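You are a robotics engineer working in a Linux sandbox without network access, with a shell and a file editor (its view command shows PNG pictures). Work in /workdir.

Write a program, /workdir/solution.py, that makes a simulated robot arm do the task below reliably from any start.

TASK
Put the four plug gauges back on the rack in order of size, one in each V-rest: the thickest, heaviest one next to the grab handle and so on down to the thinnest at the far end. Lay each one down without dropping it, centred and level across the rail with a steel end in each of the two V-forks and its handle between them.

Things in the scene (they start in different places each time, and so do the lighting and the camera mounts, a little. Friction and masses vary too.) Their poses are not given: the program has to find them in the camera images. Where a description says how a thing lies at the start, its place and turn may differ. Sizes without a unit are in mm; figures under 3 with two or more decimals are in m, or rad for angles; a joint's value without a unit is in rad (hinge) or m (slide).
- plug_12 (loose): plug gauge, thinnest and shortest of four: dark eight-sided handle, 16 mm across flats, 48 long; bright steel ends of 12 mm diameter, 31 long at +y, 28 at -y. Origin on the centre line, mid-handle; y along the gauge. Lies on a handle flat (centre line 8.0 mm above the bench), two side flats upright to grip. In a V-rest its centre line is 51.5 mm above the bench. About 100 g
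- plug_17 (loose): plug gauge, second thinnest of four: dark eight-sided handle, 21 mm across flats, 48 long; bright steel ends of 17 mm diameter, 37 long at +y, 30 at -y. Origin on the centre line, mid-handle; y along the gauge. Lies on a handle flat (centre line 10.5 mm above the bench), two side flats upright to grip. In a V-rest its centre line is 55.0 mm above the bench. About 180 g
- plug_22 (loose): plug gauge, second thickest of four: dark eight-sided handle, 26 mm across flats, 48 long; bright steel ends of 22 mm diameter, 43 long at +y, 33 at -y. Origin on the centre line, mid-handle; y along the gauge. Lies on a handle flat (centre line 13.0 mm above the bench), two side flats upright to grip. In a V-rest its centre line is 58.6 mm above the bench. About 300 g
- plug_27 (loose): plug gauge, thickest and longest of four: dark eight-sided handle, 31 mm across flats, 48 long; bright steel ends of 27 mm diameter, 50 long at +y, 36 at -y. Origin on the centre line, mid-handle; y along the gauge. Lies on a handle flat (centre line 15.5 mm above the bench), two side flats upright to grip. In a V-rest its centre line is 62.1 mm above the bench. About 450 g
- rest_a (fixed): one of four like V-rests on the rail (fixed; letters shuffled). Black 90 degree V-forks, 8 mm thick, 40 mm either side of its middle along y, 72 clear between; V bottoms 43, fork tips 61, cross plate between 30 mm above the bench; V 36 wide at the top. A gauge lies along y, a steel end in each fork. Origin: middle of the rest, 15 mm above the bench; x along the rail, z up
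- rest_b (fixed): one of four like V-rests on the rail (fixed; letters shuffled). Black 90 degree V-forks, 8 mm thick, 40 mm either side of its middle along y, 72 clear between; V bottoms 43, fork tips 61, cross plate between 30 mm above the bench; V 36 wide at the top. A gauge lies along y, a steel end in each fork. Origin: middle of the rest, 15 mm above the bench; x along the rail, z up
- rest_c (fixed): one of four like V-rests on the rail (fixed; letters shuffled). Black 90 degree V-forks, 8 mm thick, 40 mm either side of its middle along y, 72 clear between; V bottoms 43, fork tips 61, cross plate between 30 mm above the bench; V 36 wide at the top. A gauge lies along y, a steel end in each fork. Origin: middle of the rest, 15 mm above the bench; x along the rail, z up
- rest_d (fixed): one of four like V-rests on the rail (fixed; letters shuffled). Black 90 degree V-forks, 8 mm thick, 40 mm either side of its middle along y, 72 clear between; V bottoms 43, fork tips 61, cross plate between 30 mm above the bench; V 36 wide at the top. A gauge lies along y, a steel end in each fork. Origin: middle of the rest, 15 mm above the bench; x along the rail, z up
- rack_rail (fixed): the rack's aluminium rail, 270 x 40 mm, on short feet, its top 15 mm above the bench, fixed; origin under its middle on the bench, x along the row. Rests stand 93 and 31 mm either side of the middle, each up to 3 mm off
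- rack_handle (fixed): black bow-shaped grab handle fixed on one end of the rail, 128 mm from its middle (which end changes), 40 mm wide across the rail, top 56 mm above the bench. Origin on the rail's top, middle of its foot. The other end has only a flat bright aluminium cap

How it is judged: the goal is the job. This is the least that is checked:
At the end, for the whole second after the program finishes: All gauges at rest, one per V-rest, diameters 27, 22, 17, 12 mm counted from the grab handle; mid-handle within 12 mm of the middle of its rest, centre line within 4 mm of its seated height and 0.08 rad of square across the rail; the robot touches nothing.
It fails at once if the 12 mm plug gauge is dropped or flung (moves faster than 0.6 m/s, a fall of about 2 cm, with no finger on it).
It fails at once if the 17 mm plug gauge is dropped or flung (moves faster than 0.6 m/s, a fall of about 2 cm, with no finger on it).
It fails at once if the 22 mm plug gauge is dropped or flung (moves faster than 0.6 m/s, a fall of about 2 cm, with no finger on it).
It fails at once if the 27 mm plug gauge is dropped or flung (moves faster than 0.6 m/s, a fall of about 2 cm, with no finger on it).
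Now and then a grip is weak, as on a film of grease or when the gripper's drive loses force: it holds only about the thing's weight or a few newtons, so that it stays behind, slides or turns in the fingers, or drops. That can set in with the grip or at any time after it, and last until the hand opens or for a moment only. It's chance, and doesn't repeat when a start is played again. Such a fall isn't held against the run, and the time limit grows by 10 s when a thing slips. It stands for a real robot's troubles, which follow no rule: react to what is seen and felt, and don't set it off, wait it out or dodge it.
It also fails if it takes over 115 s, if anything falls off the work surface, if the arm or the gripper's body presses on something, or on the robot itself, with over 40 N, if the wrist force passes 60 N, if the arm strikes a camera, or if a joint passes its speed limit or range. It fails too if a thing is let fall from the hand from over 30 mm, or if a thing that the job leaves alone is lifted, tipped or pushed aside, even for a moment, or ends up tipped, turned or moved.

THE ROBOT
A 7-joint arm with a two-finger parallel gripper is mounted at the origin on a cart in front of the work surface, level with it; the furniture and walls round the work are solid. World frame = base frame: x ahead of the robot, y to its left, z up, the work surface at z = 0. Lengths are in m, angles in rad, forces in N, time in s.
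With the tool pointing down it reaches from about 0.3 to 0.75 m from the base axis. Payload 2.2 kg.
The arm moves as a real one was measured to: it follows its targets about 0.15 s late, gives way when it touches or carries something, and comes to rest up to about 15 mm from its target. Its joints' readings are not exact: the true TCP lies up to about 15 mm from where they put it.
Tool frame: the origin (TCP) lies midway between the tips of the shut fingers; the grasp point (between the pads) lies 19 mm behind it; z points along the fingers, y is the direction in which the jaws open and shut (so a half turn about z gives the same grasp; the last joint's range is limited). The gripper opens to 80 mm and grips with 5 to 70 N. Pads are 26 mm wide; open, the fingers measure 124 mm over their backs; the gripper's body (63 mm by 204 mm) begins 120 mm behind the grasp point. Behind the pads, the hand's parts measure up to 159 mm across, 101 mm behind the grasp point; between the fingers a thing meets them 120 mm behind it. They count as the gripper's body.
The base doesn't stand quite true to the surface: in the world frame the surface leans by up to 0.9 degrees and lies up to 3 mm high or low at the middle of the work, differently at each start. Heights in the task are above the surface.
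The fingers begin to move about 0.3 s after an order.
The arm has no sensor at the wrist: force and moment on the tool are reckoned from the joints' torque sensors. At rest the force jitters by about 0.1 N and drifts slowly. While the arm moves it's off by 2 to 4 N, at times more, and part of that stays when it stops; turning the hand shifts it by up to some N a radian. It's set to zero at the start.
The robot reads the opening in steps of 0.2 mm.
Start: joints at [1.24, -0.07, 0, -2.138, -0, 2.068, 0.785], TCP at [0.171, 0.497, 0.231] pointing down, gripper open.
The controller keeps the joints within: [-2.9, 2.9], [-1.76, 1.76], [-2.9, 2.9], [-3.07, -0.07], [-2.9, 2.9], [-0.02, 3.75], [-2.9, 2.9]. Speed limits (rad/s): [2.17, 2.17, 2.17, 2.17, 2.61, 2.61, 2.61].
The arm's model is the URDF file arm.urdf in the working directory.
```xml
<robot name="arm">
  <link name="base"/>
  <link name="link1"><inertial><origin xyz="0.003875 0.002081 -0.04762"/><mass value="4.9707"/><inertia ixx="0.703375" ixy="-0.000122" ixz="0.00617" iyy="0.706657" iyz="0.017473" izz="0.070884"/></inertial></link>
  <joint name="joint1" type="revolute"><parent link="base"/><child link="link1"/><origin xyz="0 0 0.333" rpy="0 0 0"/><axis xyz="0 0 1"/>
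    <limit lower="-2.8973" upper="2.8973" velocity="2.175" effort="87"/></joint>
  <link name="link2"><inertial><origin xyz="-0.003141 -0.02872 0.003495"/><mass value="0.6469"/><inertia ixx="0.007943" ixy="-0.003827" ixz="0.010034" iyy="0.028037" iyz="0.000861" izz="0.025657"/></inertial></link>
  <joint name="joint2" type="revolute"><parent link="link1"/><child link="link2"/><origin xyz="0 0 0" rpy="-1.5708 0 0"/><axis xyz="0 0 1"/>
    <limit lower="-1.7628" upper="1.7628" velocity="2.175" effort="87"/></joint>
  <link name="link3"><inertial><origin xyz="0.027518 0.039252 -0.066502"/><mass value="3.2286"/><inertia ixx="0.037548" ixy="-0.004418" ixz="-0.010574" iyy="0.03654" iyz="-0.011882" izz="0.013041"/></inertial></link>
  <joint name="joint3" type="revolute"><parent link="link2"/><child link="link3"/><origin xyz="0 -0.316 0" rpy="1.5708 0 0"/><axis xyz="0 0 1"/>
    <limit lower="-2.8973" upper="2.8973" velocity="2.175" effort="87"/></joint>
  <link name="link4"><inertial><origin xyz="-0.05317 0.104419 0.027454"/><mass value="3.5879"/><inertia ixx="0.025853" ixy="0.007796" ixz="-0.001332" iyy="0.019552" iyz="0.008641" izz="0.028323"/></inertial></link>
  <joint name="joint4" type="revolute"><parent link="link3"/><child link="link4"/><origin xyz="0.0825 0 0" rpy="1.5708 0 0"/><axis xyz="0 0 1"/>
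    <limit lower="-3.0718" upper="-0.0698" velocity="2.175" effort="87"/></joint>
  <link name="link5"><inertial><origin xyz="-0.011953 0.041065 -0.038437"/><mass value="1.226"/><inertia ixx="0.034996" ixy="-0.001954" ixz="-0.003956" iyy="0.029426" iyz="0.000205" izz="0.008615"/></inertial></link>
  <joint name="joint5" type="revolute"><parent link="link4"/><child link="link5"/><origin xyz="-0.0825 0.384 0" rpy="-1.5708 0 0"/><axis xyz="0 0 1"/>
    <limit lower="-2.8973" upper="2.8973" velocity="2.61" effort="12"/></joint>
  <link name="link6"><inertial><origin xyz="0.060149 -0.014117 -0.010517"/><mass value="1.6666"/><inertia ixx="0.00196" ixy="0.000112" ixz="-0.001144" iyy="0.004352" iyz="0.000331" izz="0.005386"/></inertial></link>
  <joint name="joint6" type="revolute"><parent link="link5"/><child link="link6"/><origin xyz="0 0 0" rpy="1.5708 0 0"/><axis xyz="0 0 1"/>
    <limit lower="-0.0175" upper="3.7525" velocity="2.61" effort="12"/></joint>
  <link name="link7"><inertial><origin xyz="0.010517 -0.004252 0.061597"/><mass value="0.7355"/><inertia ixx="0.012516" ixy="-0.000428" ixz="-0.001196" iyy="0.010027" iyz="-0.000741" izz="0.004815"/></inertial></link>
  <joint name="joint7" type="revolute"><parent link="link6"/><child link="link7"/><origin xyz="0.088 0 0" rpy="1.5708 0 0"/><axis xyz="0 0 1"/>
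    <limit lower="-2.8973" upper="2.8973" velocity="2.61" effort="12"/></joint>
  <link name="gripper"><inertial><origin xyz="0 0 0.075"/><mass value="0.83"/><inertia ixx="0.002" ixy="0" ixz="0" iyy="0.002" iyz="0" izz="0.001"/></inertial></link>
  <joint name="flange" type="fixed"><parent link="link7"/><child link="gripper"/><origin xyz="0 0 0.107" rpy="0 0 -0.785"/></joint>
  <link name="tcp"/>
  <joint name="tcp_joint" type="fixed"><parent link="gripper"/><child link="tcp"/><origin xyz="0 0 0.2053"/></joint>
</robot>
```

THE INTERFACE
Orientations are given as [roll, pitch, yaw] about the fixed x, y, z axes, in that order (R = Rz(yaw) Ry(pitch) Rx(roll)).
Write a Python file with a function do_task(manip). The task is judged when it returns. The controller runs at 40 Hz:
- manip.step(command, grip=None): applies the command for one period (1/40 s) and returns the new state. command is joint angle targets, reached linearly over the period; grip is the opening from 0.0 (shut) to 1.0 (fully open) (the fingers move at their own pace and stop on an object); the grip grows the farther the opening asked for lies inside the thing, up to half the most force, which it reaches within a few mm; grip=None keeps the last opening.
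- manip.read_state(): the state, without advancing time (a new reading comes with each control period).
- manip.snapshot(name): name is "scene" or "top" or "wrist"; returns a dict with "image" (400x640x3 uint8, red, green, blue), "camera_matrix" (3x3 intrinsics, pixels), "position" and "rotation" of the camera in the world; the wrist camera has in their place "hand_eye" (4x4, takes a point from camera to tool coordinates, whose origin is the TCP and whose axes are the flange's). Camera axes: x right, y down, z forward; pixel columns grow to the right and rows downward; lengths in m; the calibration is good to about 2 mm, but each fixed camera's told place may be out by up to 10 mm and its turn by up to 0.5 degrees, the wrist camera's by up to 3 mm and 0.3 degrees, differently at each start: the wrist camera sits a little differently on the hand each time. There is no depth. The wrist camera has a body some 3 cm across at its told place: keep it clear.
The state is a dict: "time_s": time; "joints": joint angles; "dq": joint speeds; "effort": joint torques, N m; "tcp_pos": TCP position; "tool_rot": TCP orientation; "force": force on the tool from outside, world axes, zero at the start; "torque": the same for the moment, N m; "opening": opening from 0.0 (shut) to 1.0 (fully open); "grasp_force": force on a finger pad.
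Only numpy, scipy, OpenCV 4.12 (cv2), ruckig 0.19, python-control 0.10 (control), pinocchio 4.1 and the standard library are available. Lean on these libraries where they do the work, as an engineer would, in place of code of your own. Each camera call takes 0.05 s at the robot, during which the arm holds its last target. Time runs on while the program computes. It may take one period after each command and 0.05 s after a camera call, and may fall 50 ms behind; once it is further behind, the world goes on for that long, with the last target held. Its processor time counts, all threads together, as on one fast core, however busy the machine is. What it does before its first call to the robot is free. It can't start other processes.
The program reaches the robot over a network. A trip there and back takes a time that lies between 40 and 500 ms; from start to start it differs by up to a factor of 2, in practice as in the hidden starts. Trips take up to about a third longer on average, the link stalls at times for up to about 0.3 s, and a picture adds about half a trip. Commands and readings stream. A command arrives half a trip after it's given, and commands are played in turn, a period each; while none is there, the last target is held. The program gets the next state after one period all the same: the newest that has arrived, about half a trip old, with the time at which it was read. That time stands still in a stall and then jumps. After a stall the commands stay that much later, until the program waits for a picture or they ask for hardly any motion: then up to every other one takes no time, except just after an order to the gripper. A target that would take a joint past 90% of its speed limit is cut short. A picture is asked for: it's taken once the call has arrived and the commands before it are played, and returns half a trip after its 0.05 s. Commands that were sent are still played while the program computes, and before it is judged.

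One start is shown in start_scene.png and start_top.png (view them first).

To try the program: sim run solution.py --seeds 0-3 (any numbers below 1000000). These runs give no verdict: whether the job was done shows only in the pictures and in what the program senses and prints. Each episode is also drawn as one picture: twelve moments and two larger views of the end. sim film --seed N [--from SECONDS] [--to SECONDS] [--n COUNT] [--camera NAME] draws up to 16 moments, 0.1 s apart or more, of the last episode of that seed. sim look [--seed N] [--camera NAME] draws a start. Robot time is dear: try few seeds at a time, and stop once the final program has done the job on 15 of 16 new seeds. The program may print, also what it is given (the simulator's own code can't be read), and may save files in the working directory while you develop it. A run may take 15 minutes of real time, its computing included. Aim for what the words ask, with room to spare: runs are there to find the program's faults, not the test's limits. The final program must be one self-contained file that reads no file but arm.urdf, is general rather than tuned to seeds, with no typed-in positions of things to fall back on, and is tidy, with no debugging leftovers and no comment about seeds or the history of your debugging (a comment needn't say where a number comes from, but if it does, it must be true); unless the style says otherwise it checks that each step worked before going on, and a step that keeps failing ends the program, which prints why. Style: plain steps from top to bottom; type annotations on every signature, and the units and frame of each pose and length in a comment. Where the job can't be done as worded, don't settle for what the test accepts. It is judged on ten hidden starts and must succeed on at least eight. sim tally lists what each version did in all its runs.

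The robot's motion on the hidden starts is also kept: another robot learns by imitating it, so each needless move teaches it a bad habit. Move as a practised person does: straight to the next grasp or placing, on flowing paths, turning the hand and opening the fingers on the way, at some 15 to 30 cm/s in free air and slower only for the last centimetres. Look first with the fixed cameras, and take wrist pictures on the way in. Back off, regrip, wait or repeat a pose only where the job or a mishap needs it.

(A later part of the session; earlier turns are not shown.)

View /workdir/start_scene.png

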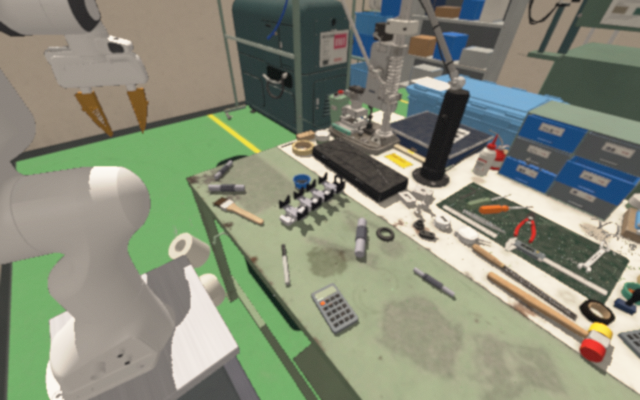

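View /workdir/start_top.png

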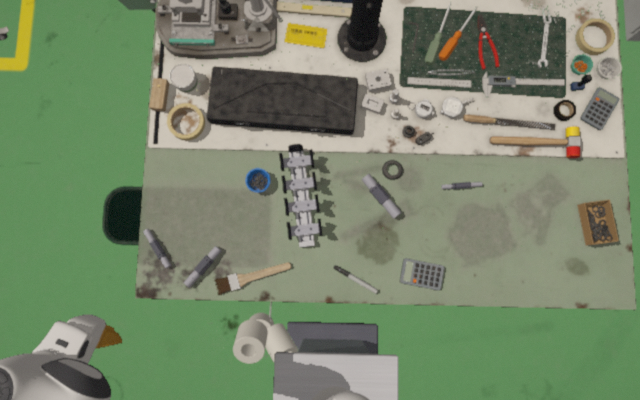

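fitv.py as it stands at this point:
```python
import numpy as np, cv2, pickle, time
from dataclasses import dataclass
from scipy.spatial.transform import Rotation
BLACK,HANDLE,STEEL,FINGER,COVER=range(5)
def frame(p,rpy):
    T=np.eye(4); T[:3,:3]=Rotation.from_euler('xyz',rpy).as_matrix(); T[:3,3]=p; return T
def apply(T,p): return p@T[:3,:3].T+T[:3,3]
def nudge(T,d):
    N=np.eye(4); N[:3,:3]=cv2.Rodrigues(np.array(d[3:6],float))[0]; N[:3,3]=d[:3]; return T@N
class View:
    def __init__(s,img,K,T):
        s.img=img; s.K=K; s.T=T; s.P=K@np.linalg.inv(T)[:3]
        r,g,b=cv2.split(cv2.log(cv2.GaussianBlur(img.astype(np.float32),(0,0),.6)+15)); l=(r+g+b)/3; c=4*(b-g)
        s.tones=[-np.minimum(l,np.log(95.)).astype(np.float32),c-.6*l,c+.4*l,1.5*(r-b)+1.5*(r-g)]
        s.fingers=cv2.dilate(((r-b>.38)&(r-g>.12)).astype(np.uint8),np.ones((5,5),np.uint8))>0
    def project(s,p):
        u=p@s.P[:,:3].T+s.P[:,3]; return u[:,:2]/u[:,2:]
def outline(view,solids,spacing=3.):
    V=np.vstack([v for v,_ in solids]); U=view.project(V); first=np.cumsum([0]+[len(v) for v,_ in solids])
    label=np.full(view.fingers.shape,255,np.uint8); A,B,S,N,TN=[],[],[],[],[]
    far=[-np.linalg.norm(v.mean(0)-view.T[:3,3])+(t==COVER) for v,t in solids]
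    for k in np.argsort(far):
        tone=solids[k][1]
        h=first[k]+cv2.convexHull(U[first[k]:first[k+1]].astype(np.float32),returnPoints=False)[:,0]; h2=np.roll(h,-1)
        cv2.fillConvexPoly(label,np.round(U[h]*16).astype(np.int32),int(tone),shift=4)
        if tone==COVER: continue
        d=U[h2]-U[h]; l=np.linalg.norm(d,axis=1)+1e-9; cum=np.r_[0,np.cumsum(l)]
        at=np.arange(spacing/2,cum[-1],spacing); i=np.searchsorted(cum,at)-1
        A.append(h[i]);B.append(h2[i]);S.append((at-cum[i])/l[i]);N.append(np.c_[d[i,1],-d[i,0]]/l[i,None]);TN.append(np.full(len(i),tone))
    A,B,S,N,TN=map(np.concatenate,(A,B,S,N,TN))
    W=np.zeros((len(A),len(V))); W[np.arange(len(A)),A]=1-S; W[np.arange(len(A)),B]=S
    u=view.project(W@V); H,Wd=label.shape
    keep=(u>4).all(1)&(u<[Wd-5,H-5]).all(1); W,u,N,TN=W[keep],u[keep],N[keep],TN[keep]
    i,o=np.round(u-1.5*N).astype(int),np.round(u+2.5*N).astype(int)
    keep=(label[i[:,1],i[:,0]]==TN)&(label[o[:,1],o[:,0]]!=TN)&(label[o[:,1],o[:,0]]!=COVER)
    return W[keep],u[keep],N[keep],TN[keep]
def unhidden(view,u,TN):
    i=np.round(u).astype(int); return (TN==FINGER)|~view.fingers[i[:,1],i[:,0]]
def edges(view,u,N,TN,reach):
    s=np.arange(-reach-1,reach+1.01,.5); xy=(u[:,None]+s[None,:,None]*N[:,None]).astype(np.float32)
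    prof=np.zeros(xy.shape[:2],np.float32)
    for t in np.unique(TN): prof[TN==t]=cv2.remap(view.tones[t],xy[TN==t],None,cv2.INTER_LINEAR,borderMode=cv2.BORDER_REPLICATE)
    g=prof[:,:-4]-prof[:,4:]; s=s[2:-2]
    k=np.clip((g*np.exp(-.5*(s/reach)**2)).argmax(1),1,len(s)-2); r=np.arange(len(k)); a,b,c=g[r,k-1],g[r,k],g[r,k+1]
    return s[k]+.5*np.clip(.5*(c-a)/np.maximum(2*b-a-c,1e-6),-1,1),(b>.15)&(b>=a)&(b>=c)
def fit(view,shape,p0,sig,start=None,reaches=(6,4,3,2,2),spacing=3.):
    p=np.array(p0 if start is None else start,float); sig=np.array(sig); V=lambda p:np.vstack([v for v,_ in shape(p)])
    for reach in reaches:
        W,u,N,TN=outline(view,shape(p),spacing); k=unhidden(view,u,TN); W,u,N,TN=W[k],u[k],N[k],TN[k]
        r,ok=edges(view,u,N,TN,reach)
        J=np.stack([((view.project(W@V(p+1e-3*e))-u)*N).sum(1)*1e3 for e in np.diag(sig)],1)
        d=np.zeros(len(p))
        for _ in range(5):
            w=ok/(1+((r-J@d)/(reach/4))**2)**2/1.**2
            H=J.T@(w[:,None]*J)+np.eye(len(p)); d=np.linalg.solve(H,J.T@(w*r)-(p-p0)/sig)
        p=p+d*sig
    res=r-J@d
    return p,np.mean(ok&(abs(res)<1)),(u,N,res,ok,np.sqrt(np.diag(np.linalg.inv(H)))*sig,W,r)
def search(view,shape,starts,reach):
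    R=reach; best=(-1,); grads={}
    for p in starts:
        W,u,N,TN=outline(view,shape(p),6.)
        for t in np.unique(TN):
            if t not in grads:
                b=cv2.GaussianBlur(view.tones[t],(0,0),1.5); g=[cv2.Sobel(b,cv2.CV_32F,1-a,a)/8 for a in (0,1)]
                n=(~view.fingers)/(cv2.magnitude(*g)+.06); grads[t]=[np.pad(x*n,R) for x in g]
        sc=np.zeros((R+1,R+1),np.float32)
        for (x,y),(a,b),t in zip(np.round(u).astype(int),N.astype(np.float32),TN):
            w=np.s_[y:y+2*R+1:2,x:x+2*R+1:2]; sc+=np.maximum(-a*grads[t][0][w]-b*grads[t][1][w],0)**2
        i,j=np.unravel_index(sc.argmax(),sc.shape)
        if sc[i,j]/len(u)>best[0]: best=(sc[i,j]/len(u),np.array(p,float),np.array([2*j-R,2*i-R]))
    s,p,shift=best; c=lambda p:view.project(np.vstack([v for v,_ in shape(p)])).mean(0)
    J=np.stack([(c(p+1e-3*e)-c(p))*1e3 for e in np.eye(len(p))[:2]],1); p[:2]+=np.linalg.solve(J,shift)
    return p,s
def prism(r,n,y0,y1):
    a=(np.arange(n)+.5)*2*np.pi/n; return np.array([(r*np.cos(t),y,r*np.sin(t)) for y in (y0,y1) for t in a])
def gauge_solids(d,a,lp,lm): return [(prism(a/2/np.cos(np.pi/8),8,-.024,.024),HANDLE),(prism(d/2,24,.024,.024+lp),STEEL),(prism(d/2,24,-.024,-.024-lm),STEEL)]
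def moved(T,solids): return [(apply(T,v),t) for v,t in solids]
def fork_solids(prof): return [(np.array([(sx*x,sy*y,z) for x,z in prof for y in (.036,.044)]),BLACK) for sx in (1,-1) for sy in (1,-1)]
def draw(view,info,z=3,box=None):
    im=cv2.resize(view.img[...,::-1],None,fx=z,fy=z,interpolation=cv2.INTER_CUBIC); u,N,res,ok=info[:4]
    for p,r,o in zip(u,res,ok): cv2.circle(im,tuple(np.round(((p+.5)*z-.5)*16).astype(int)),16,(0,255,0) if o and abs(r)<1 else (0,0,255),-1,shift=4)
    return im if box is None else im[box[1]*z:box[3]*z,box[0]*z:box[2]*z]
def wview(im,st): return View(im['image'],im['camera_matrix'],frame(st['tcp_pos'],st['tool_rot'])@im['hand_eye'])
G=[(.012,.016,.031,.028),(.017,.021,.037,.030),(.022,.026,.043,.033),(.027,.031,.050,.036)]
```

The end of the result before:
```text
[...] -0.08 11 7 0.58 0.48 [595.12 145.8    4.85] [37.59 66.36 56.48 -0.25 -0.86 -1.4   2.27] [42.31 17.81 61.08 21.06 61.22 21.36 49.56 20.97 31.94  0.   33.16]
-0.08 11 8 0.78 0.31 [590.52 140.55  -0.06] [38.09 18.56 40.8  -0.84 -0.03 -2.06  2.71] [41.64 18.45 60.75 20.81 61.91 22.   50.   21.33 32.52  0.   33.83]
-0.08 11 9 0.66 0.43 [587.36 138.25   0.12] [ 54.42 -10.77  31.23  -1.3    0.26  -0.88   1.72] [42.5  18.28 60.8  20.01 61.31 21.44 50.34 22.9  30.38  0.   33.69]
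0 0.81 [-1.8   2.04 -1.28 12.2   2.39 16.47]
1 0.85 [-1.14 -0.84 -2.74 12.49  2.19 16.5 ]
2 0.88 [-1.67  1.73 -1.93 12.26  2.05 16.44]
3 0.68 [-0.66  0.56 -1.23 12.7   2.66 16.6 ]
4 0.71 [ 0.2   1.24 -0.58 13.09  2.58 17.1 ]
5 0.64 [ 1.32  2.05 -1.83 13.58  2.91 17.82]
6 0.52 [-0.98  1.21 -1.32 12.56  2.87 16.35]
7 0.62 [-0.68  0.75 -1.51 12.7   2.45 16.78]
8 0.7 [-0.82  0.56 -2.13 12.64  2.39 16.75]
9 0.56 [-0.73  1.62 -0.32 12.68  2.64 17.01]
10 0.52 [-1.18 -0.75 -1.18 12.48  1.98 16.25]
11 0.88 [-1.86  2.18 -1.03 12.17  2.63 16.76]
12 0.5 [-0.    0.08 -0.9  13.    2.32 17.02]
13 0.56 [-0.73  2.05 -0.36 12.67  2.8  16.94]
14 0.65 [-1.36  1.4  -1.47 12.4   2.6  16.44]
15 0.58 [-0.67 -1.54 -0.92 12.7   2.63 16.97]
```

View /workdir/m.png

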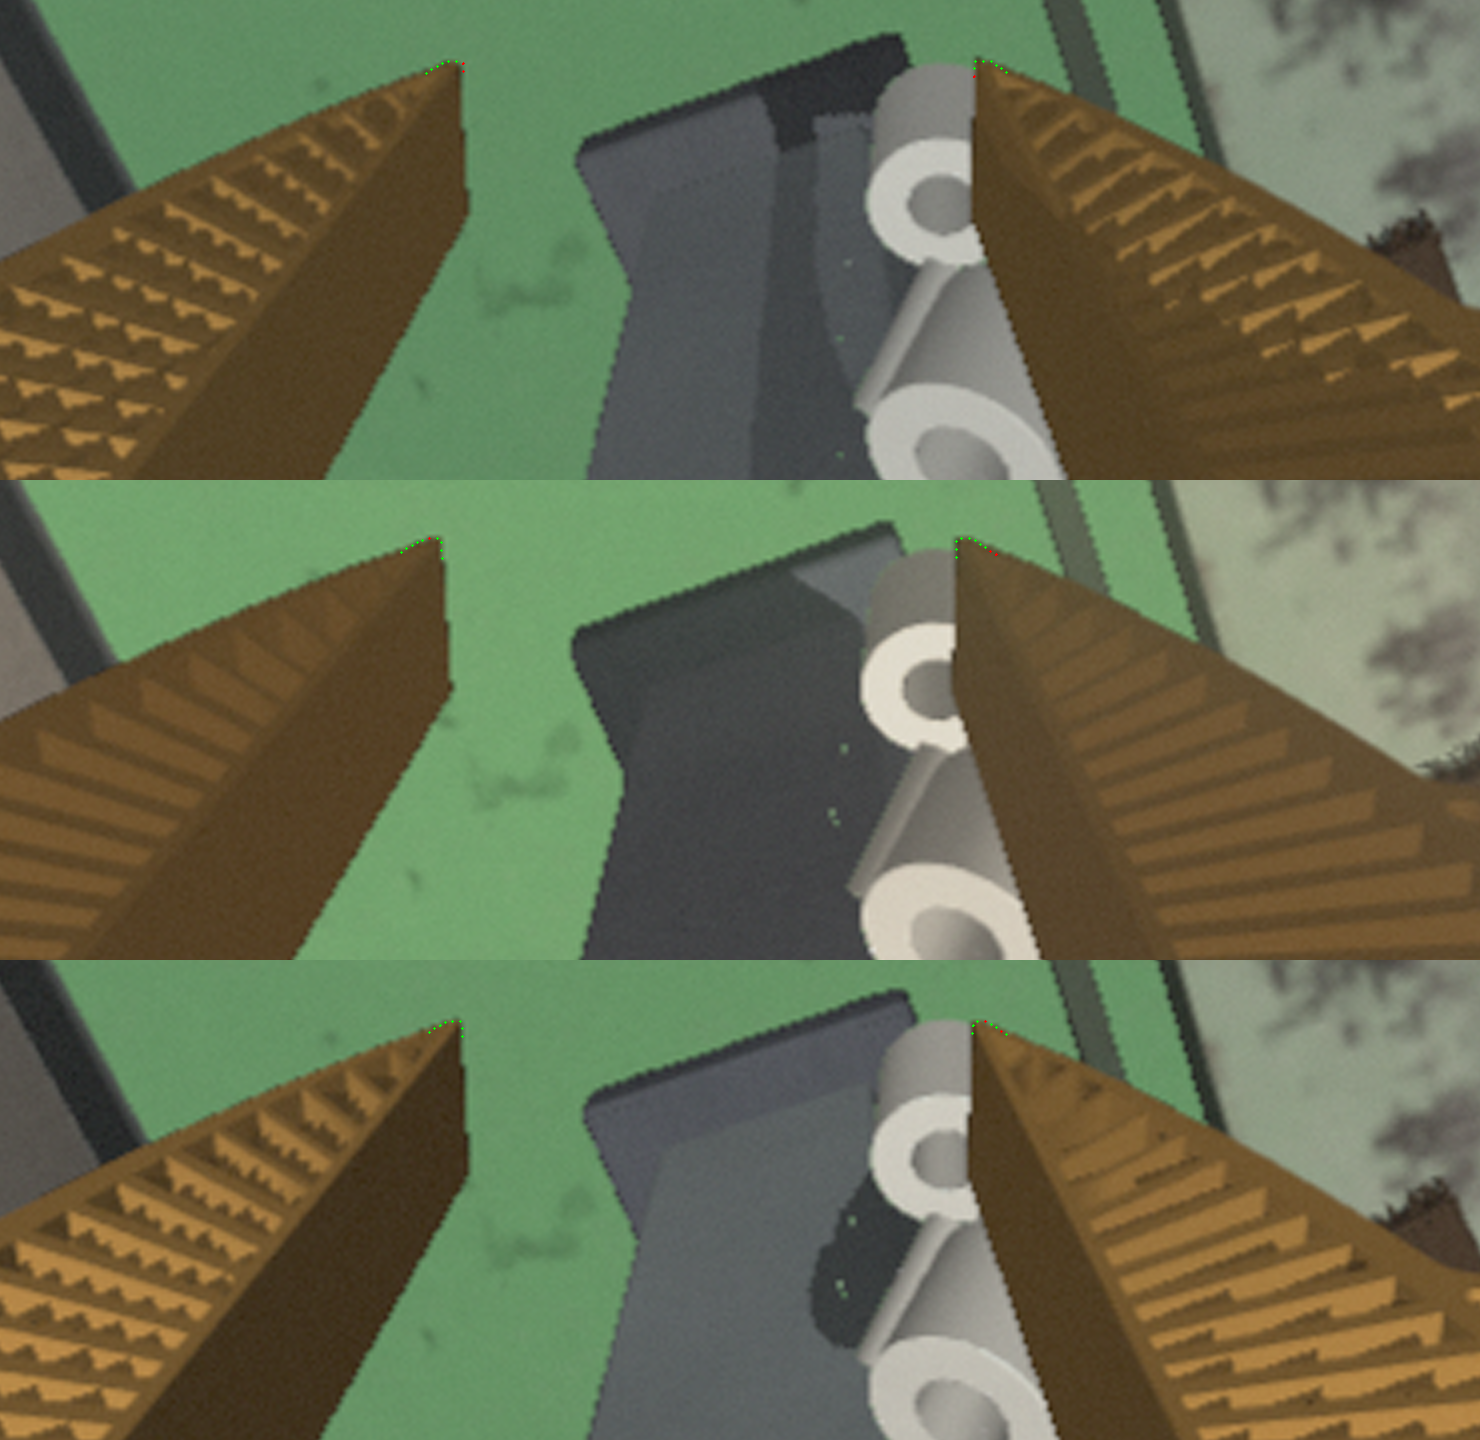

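```bash
cd /workdir; cat > t3.py <<'E'
from fitv import *
import pinocchio as pin
from scipy.optimize import least_squares
np.set_printoptions(precision=1,suppress=True,linewidth=170); cv2.setNumThreads(1)
M=pin.buildModelFromUrdf('arm.urdf'); D=M.createData(); FR=M.getFrameId('tcp')
def fk(q): pin.framesForwardKinematics(M,D,q); return D.oMf[FR].homogeneous.copy()
prof=[(0,.043),(.018,.061),(.021,.061),(.021,.0315),(0,.032)]; FS=fork_solids(prof)
for k in (0,11):
    log,pics,s=pickle.load(open(f'data/m{k}.pkl','rb')); obs=[]; objs={}
    for n,p in enumerate(pics[1:]):
        v=wview(p[1],p[2]); g=p[3]
        if p[0]=='g':
            if n%3==(0 if n<6 else 1): continue
            gs=G[int(g[4])]; T=frame([g[1],g[2],gs[1]/2],[0,0,g[3]]); S=gauge_solids(*gs); shape=lambda p:moved(nudge(T,p),S)
            st,sc=search(v,shape,[[0,0,z,0,0,0] for z in (-.012,0,.012)],40)
            q,ql,info=fit(v,shape,np.zeros(6),[.02,.02,.02,.04,.04,.1],st); key=int(g[4]); sg=[.0007,.0007,.002,.04,1,.008]
        else:
            T=frame([g[1],g[2],0],[0,0,g[3]])
            def shape(p):
                R=nudge(T,p); return [(apply(R,v+[x+o,0,0]),t) for x,o in zip((-.093,-.031,.031,.093),p[6:10]) for v,t in FS]
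            st,sc=search(v,shape,[z*np.eye(10)[2] for z in (-.012,0,.012)],36)
            q,ql,info=fit(v,shape,np.zeros(10),np.r_[.02,.02,.02,.04,.04,.1,[.002]*4],st,(6,4,3,2,2,2)); key=4; sg=[.0007,.0007,.001,.01,.006,.004]
        objs[key]=T; obs.append((key,p[2]['joints'],p[1]['hand_eye'],np.linalg.inv(v.T)@nudge(T,q),np.array(sg)))
    def res(x):
        off=x[:7]; he=x[7:13]; bench=frame([0,0,x[13]],[x[14],x[15],0]); bench[2,3]+=.5*x[15]; top=x[16:19]; r=[off/.03,he/np.r_[[.002]*3,[.003]*3],x[13:16]/[.002,.009,.009],top/[.009,.009,.005]]
        O={}
        for i in range(5):
            d=x[19+3*i:22+3*i]; O[i]=bench@frame(objs[i][:3,3]+[d[0],d[1],0],[0,0,0])@np.block([[objs[i][:3,:3],np.zeros((3,1))],[np.zeros(3),1]])@frame([0,0,0],[0,0,d[2]])
            r.append((d-top-top[2]*np.array([-objs[i][1,3],objs[i][0,3]-.5,0]))/[.003,.003,.025])
        for key,q,H,C,sg in obs:
            E=np.linalg.inv(O[key])@nudge(fk(q+off)@H,he)@C; r.append(np.r_[E[:3,3],pin.log3(E[:3,:3])]/sg)
        return np.concatenate(r)
    r=least_squares(res,np.zeros(34),x_scale=.01); print(k,r.cost,len(r.fun),r.x[:19]*1000,np.sqrt(np.diag(np.linalg.inv(r.jac.T@r.jac)))[:19]*1000,sep='\n')
ims=[];Q=[]
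for k in range(16):
    d=pickle.load(open(f'data/a{k}.pkl','rb')); w=d['wrist']; v=View(w['image'],w['camera_matrix'],w['hand_eye'])
    def shape(p): return [(np.array([(x*p[3],s*y,z) for x in (-1,1) for y,z in ((.04,0),(.04+p[4],0),(.04,-.06),(.04+p[5],-.06))])+p[:3],FINGER) for s in (1,-1)]
    q,ql,info=fit(v,shape,[0,0,0,.013,.002,.018],[.003,.003,.003,.002,.002,.004],None,(8,6,4,3,2,2),2.); print(k,round(ql,2),q*1000); Q.append(q*1000)
    ims.append(draw(v,info,3,(50,200,600,400)))
print(np.mean(Q,0),np.std(Q,0))
cv2.imwrite('m.png',np.vstack(ims[:2]))
E
python t3.py
```

View /workdir/m.png

```text
0
15.914796588000415
106
[-25.8  11.9  17.7  -0.3  34.7   2.8   4.3  -1.6  -1.8  -1.    3.5  -2.   -0.1  -0.6   4.6  12.5  -1.5  -2.3   1.1]
[13.4  6.8 10.9  9.7  4.9  8.4  8.   1.5  1.6  1.8  2.7  2.6  3.   1.8  2.1  5.3  2.7  3.7  4.8]
11
22.47323214643387
106
[-42.1  -2.9  38.   -8.1  38.6  -0.9  -4.5  -0.7  -1.8  -1.7   4.5  -1.8  -0.3  -1.2  -7.8   5.6  16.3   2.8   0.8]
[13.3  8.1 10.8 10.2  4.6  8.   7.8  1.5  1.5  1.8  2.7  2.7  3.   1.8  2.6  5.3  3.   3.8  4.8]
0 0.28 [-0.2  2.3 -0.6 14.1  1.2 21.7]
1 0.49 [-0.8 -0.7 -3.3 13.2  1.4 28.5]
2 0.36 [-0.7  1.7 -0.2 14.   0.4 23.5]
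3 0.51 [ 0.4  1.4 -4.4 13.   1.9 29.7]
4 0.37 [ 2.1  1.4 -0.7 14.2  1.8 17.6]
5 0.37 [ 2.2  2.  -1.6 12.6  2.6 18.1]
6 0.38 [ 0.4  2.3 -0.4 13.2  0.3 25.7]
7 0.5 [ 0.5  0.6 -3.5 13.4  0.3 27.1]
8 0.37 [-0.4  0.2  1.1 13.1  0.2 27.5]
9 0.27 [ 1.9  2.5  0.9 14.5  1.6 18.9]
10 0.45 [-0.8 -0.6 -1.6 13.6  0.5 26.3]
11 0.46 [-1.2  2.4 -1.5 13.7  0.6 26.2]
12 0.5 [ 1.7  1.  -5.  13.5  0.6 27. ]
13 0.47 [ 0.9  2.8 -3.5 13.7  0.6 25.6]
14 0.51 [-0.6  1.9 -3.2 13.4  1.1 27.2]
15 0.38 [ 0.6 -1.4  0.5 12.9 -0.  27.2]
[ 0.4  1.2 -1.7 13.5  0.9 24.9] [1.1 1.2 1.9 0.5 0.7 3.7]
```

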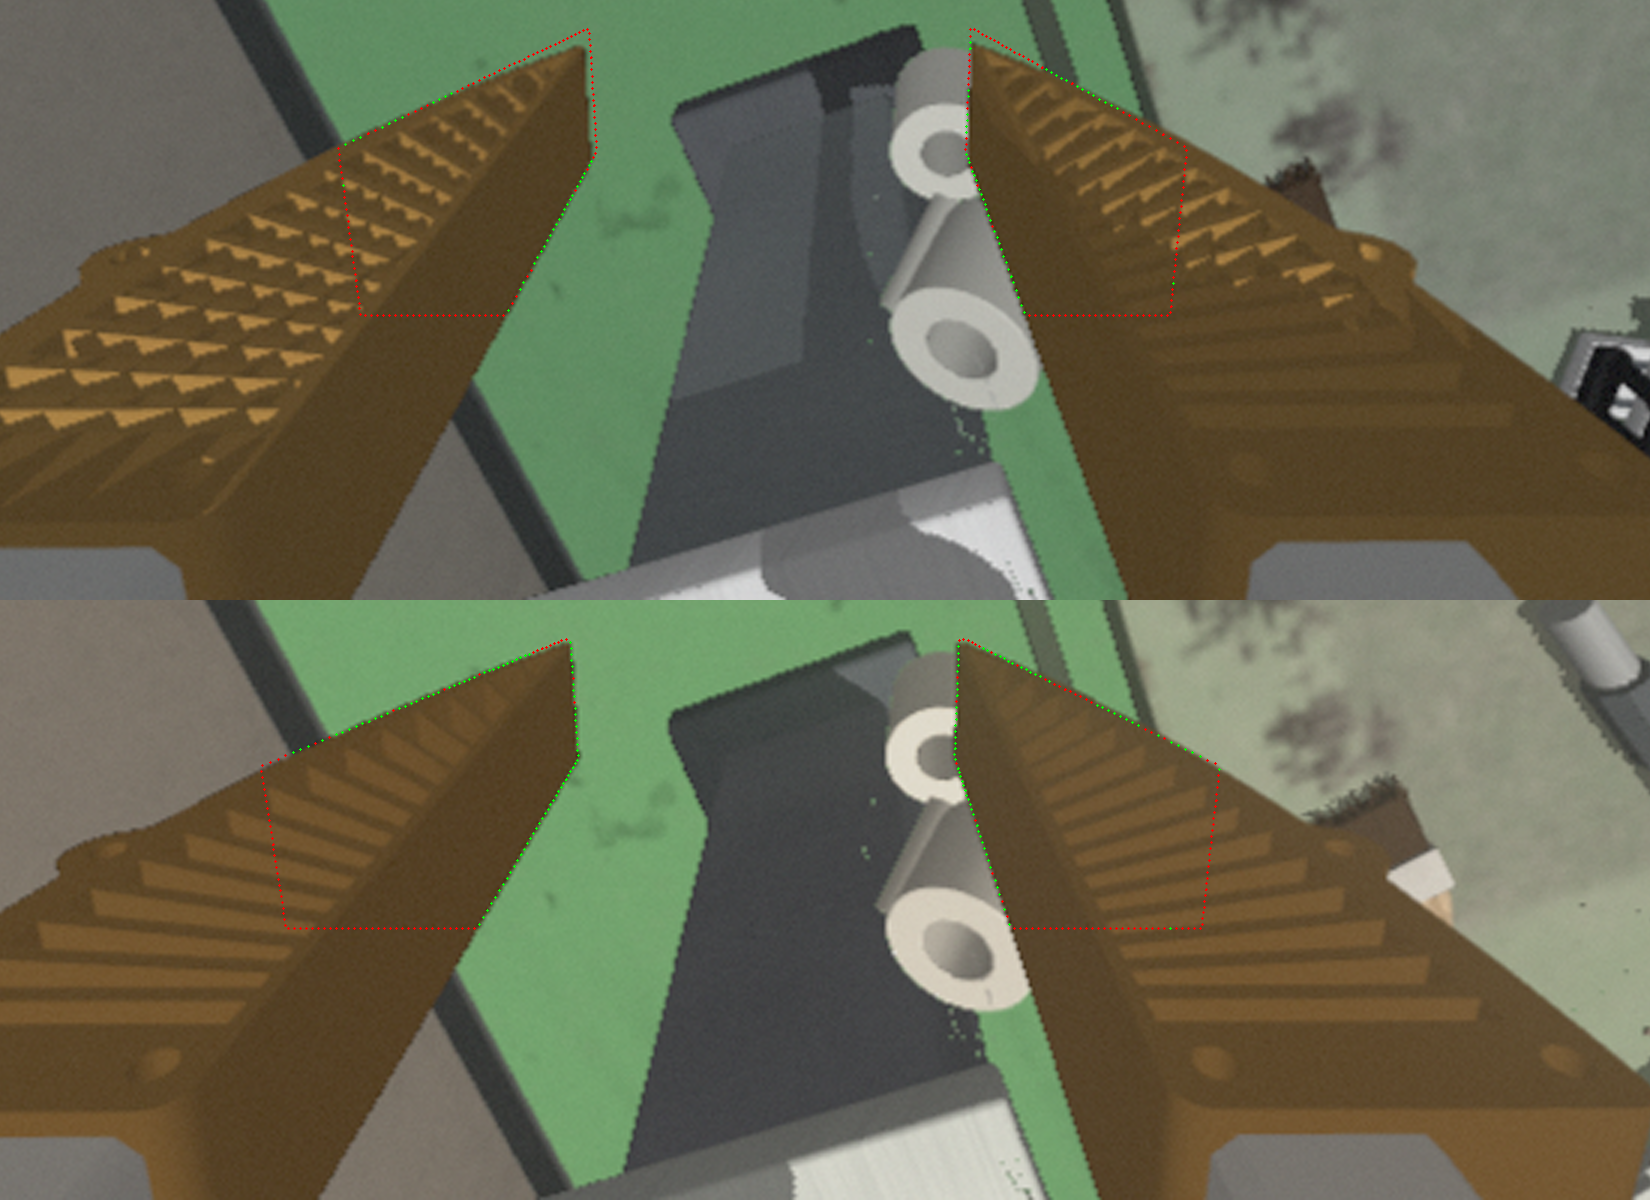

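```bash
cd /workdir; sed -i 's/1.5\*(r-b)+1.5\*(r-g)/np.clip(2*(r-b),0,1.3)/' fitv.py; cat > t4.py <<'E'
from fitv import *
np.set_printoptions(precision=2,suppress=True,linewidth=170)
def shape(p): return [(np.array([(x,s*y,z) for x,y,z in ((p[3],.04+p[7],0),(-p[8],.04+p[7],0),(p[3],.04+p[4],0),(p[9],.04+p[5],-.015),(p[9],.04+p[6],-.035),(.013,.04,-.035),(-p[10],.04,-.035),(-.013,.05,-.035))])+p[:3],FINGER) for s in (1,-1)]
D=[pickle.load(open(f'data/a{k}.pkl','rb'))['wrist'] for k in range(16)]; Vs=[View(w['image'],w['camera_matrix'],w['hand_eye']) for w in D]
p0=np.array([0,0,0,.012,.002,.009,.017,0,.013,.013,.013]); Q=np.tile(p0,(16,1))
for it in range(6):
    R=[]
    for k,v in enumerate(Vs):
        q,ql,info=fit(v,shape,p0,[.003]*3+[1e-7]*8,None,(8,6,4,3,2,2),2.); Q[k]=q
        R.append(fit(v,shape,q,[1e-7]*3+[.001]*4+[1e-7,.001,1e-7,.001],None,(3,2,2),2.)[0])
        if it==5: print(k,round(ql,2),q[:3]*1000,np.median(abs(info[2][info[3]])).round(2))
    p0[3:]=np.mean(R,0)[3:]; print(p0*1000,Q.mean(0)[:3]*1000,Q.std(0)[:3]*1000)
cv2.imwrite('m.png',np.vstack([draw(v,fit(v,shape,p0,[.003]*3+[1e-7]*8,None,(8,6,4,3,2,2),2.)[2],5,(150,200,480,310)) for v in Vs[:2]]))
E
python t4.py
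```

View /workdir/m.png

```text
[ 0.    0.    0.   12.04  1.89  8.76 17.78  0.   12.95 13.   13.05] [-0.05  1.23 -3.29] [1.12 1.25 1.23]
[ 0.    0.    0.   12.08  1.76  8.56 18.14  0.   12.94 13.   13.08] [-0.03  1.23 -3.29] [1.12 1.25 1.24]
[ 0.    0.    0.   12.13  1.65  8.43 18.29  0.   12.94 13.   13.07] [-0.03  1.24 -3.3 ] [1.11 1.24 1.28]
[ 0.    0.    0.   12.16  1.56  8.39 18.36  0.   12.95 13.   13.07] [-0.03  1.24 -3.27] [1.11 1.24 1.24]
[ 0.    0.    0.   12.19  1.48  8.37 18.4   0.   12.94 13.   13.08] [-0.03  1.24 -3.27] [1.1  1.25 1.24]
0 0.56 [-1.19  2.18 -3.78] 0.15
1 0.57 [-0.89 -0.71 -3.05] 0.13
2 0.57 [-1.51  1.8  -2.35] 0.14
3 0.54 [ 0.5   1.36 -4.13] 0.11
4 0.49 [ 0.95  1.38 -0.97] 0.16
5 0.58 [ 2.53  1.93 -2.2 ] 0.11
6 0.53 [ 0.19  2.21 -5.  ] 0.14
7 0.55 [ 0.14  0.61 -4.05] 0.17
8 0.56 [-0.23  0.29 -3.86] 0.15
9 0.59 [ 0.52  2.57 -3.9 ] 0.13
10 0.54 [-1.26 -0.59 -1.26] 0.12
11 0.57 [-1.68  2.45 -1.46] 0.16
12 0.58 [ 1.27  0.98 -4.88] 0.12
13 0.55 [ 0.37  2.88 -3.7 ] 0.11
14 0.56 [-0.83  1.93 -3.15] 0.1
15 0.57 [ 0.6  -1.44 -4.71] 0.13
[ 0.    0.    0.   12.22  1.41  8.37 18.39  0.   12.94 13.   13.07] [-0.03  1.24 -3.28] [1.11 1.24 1.25]
```

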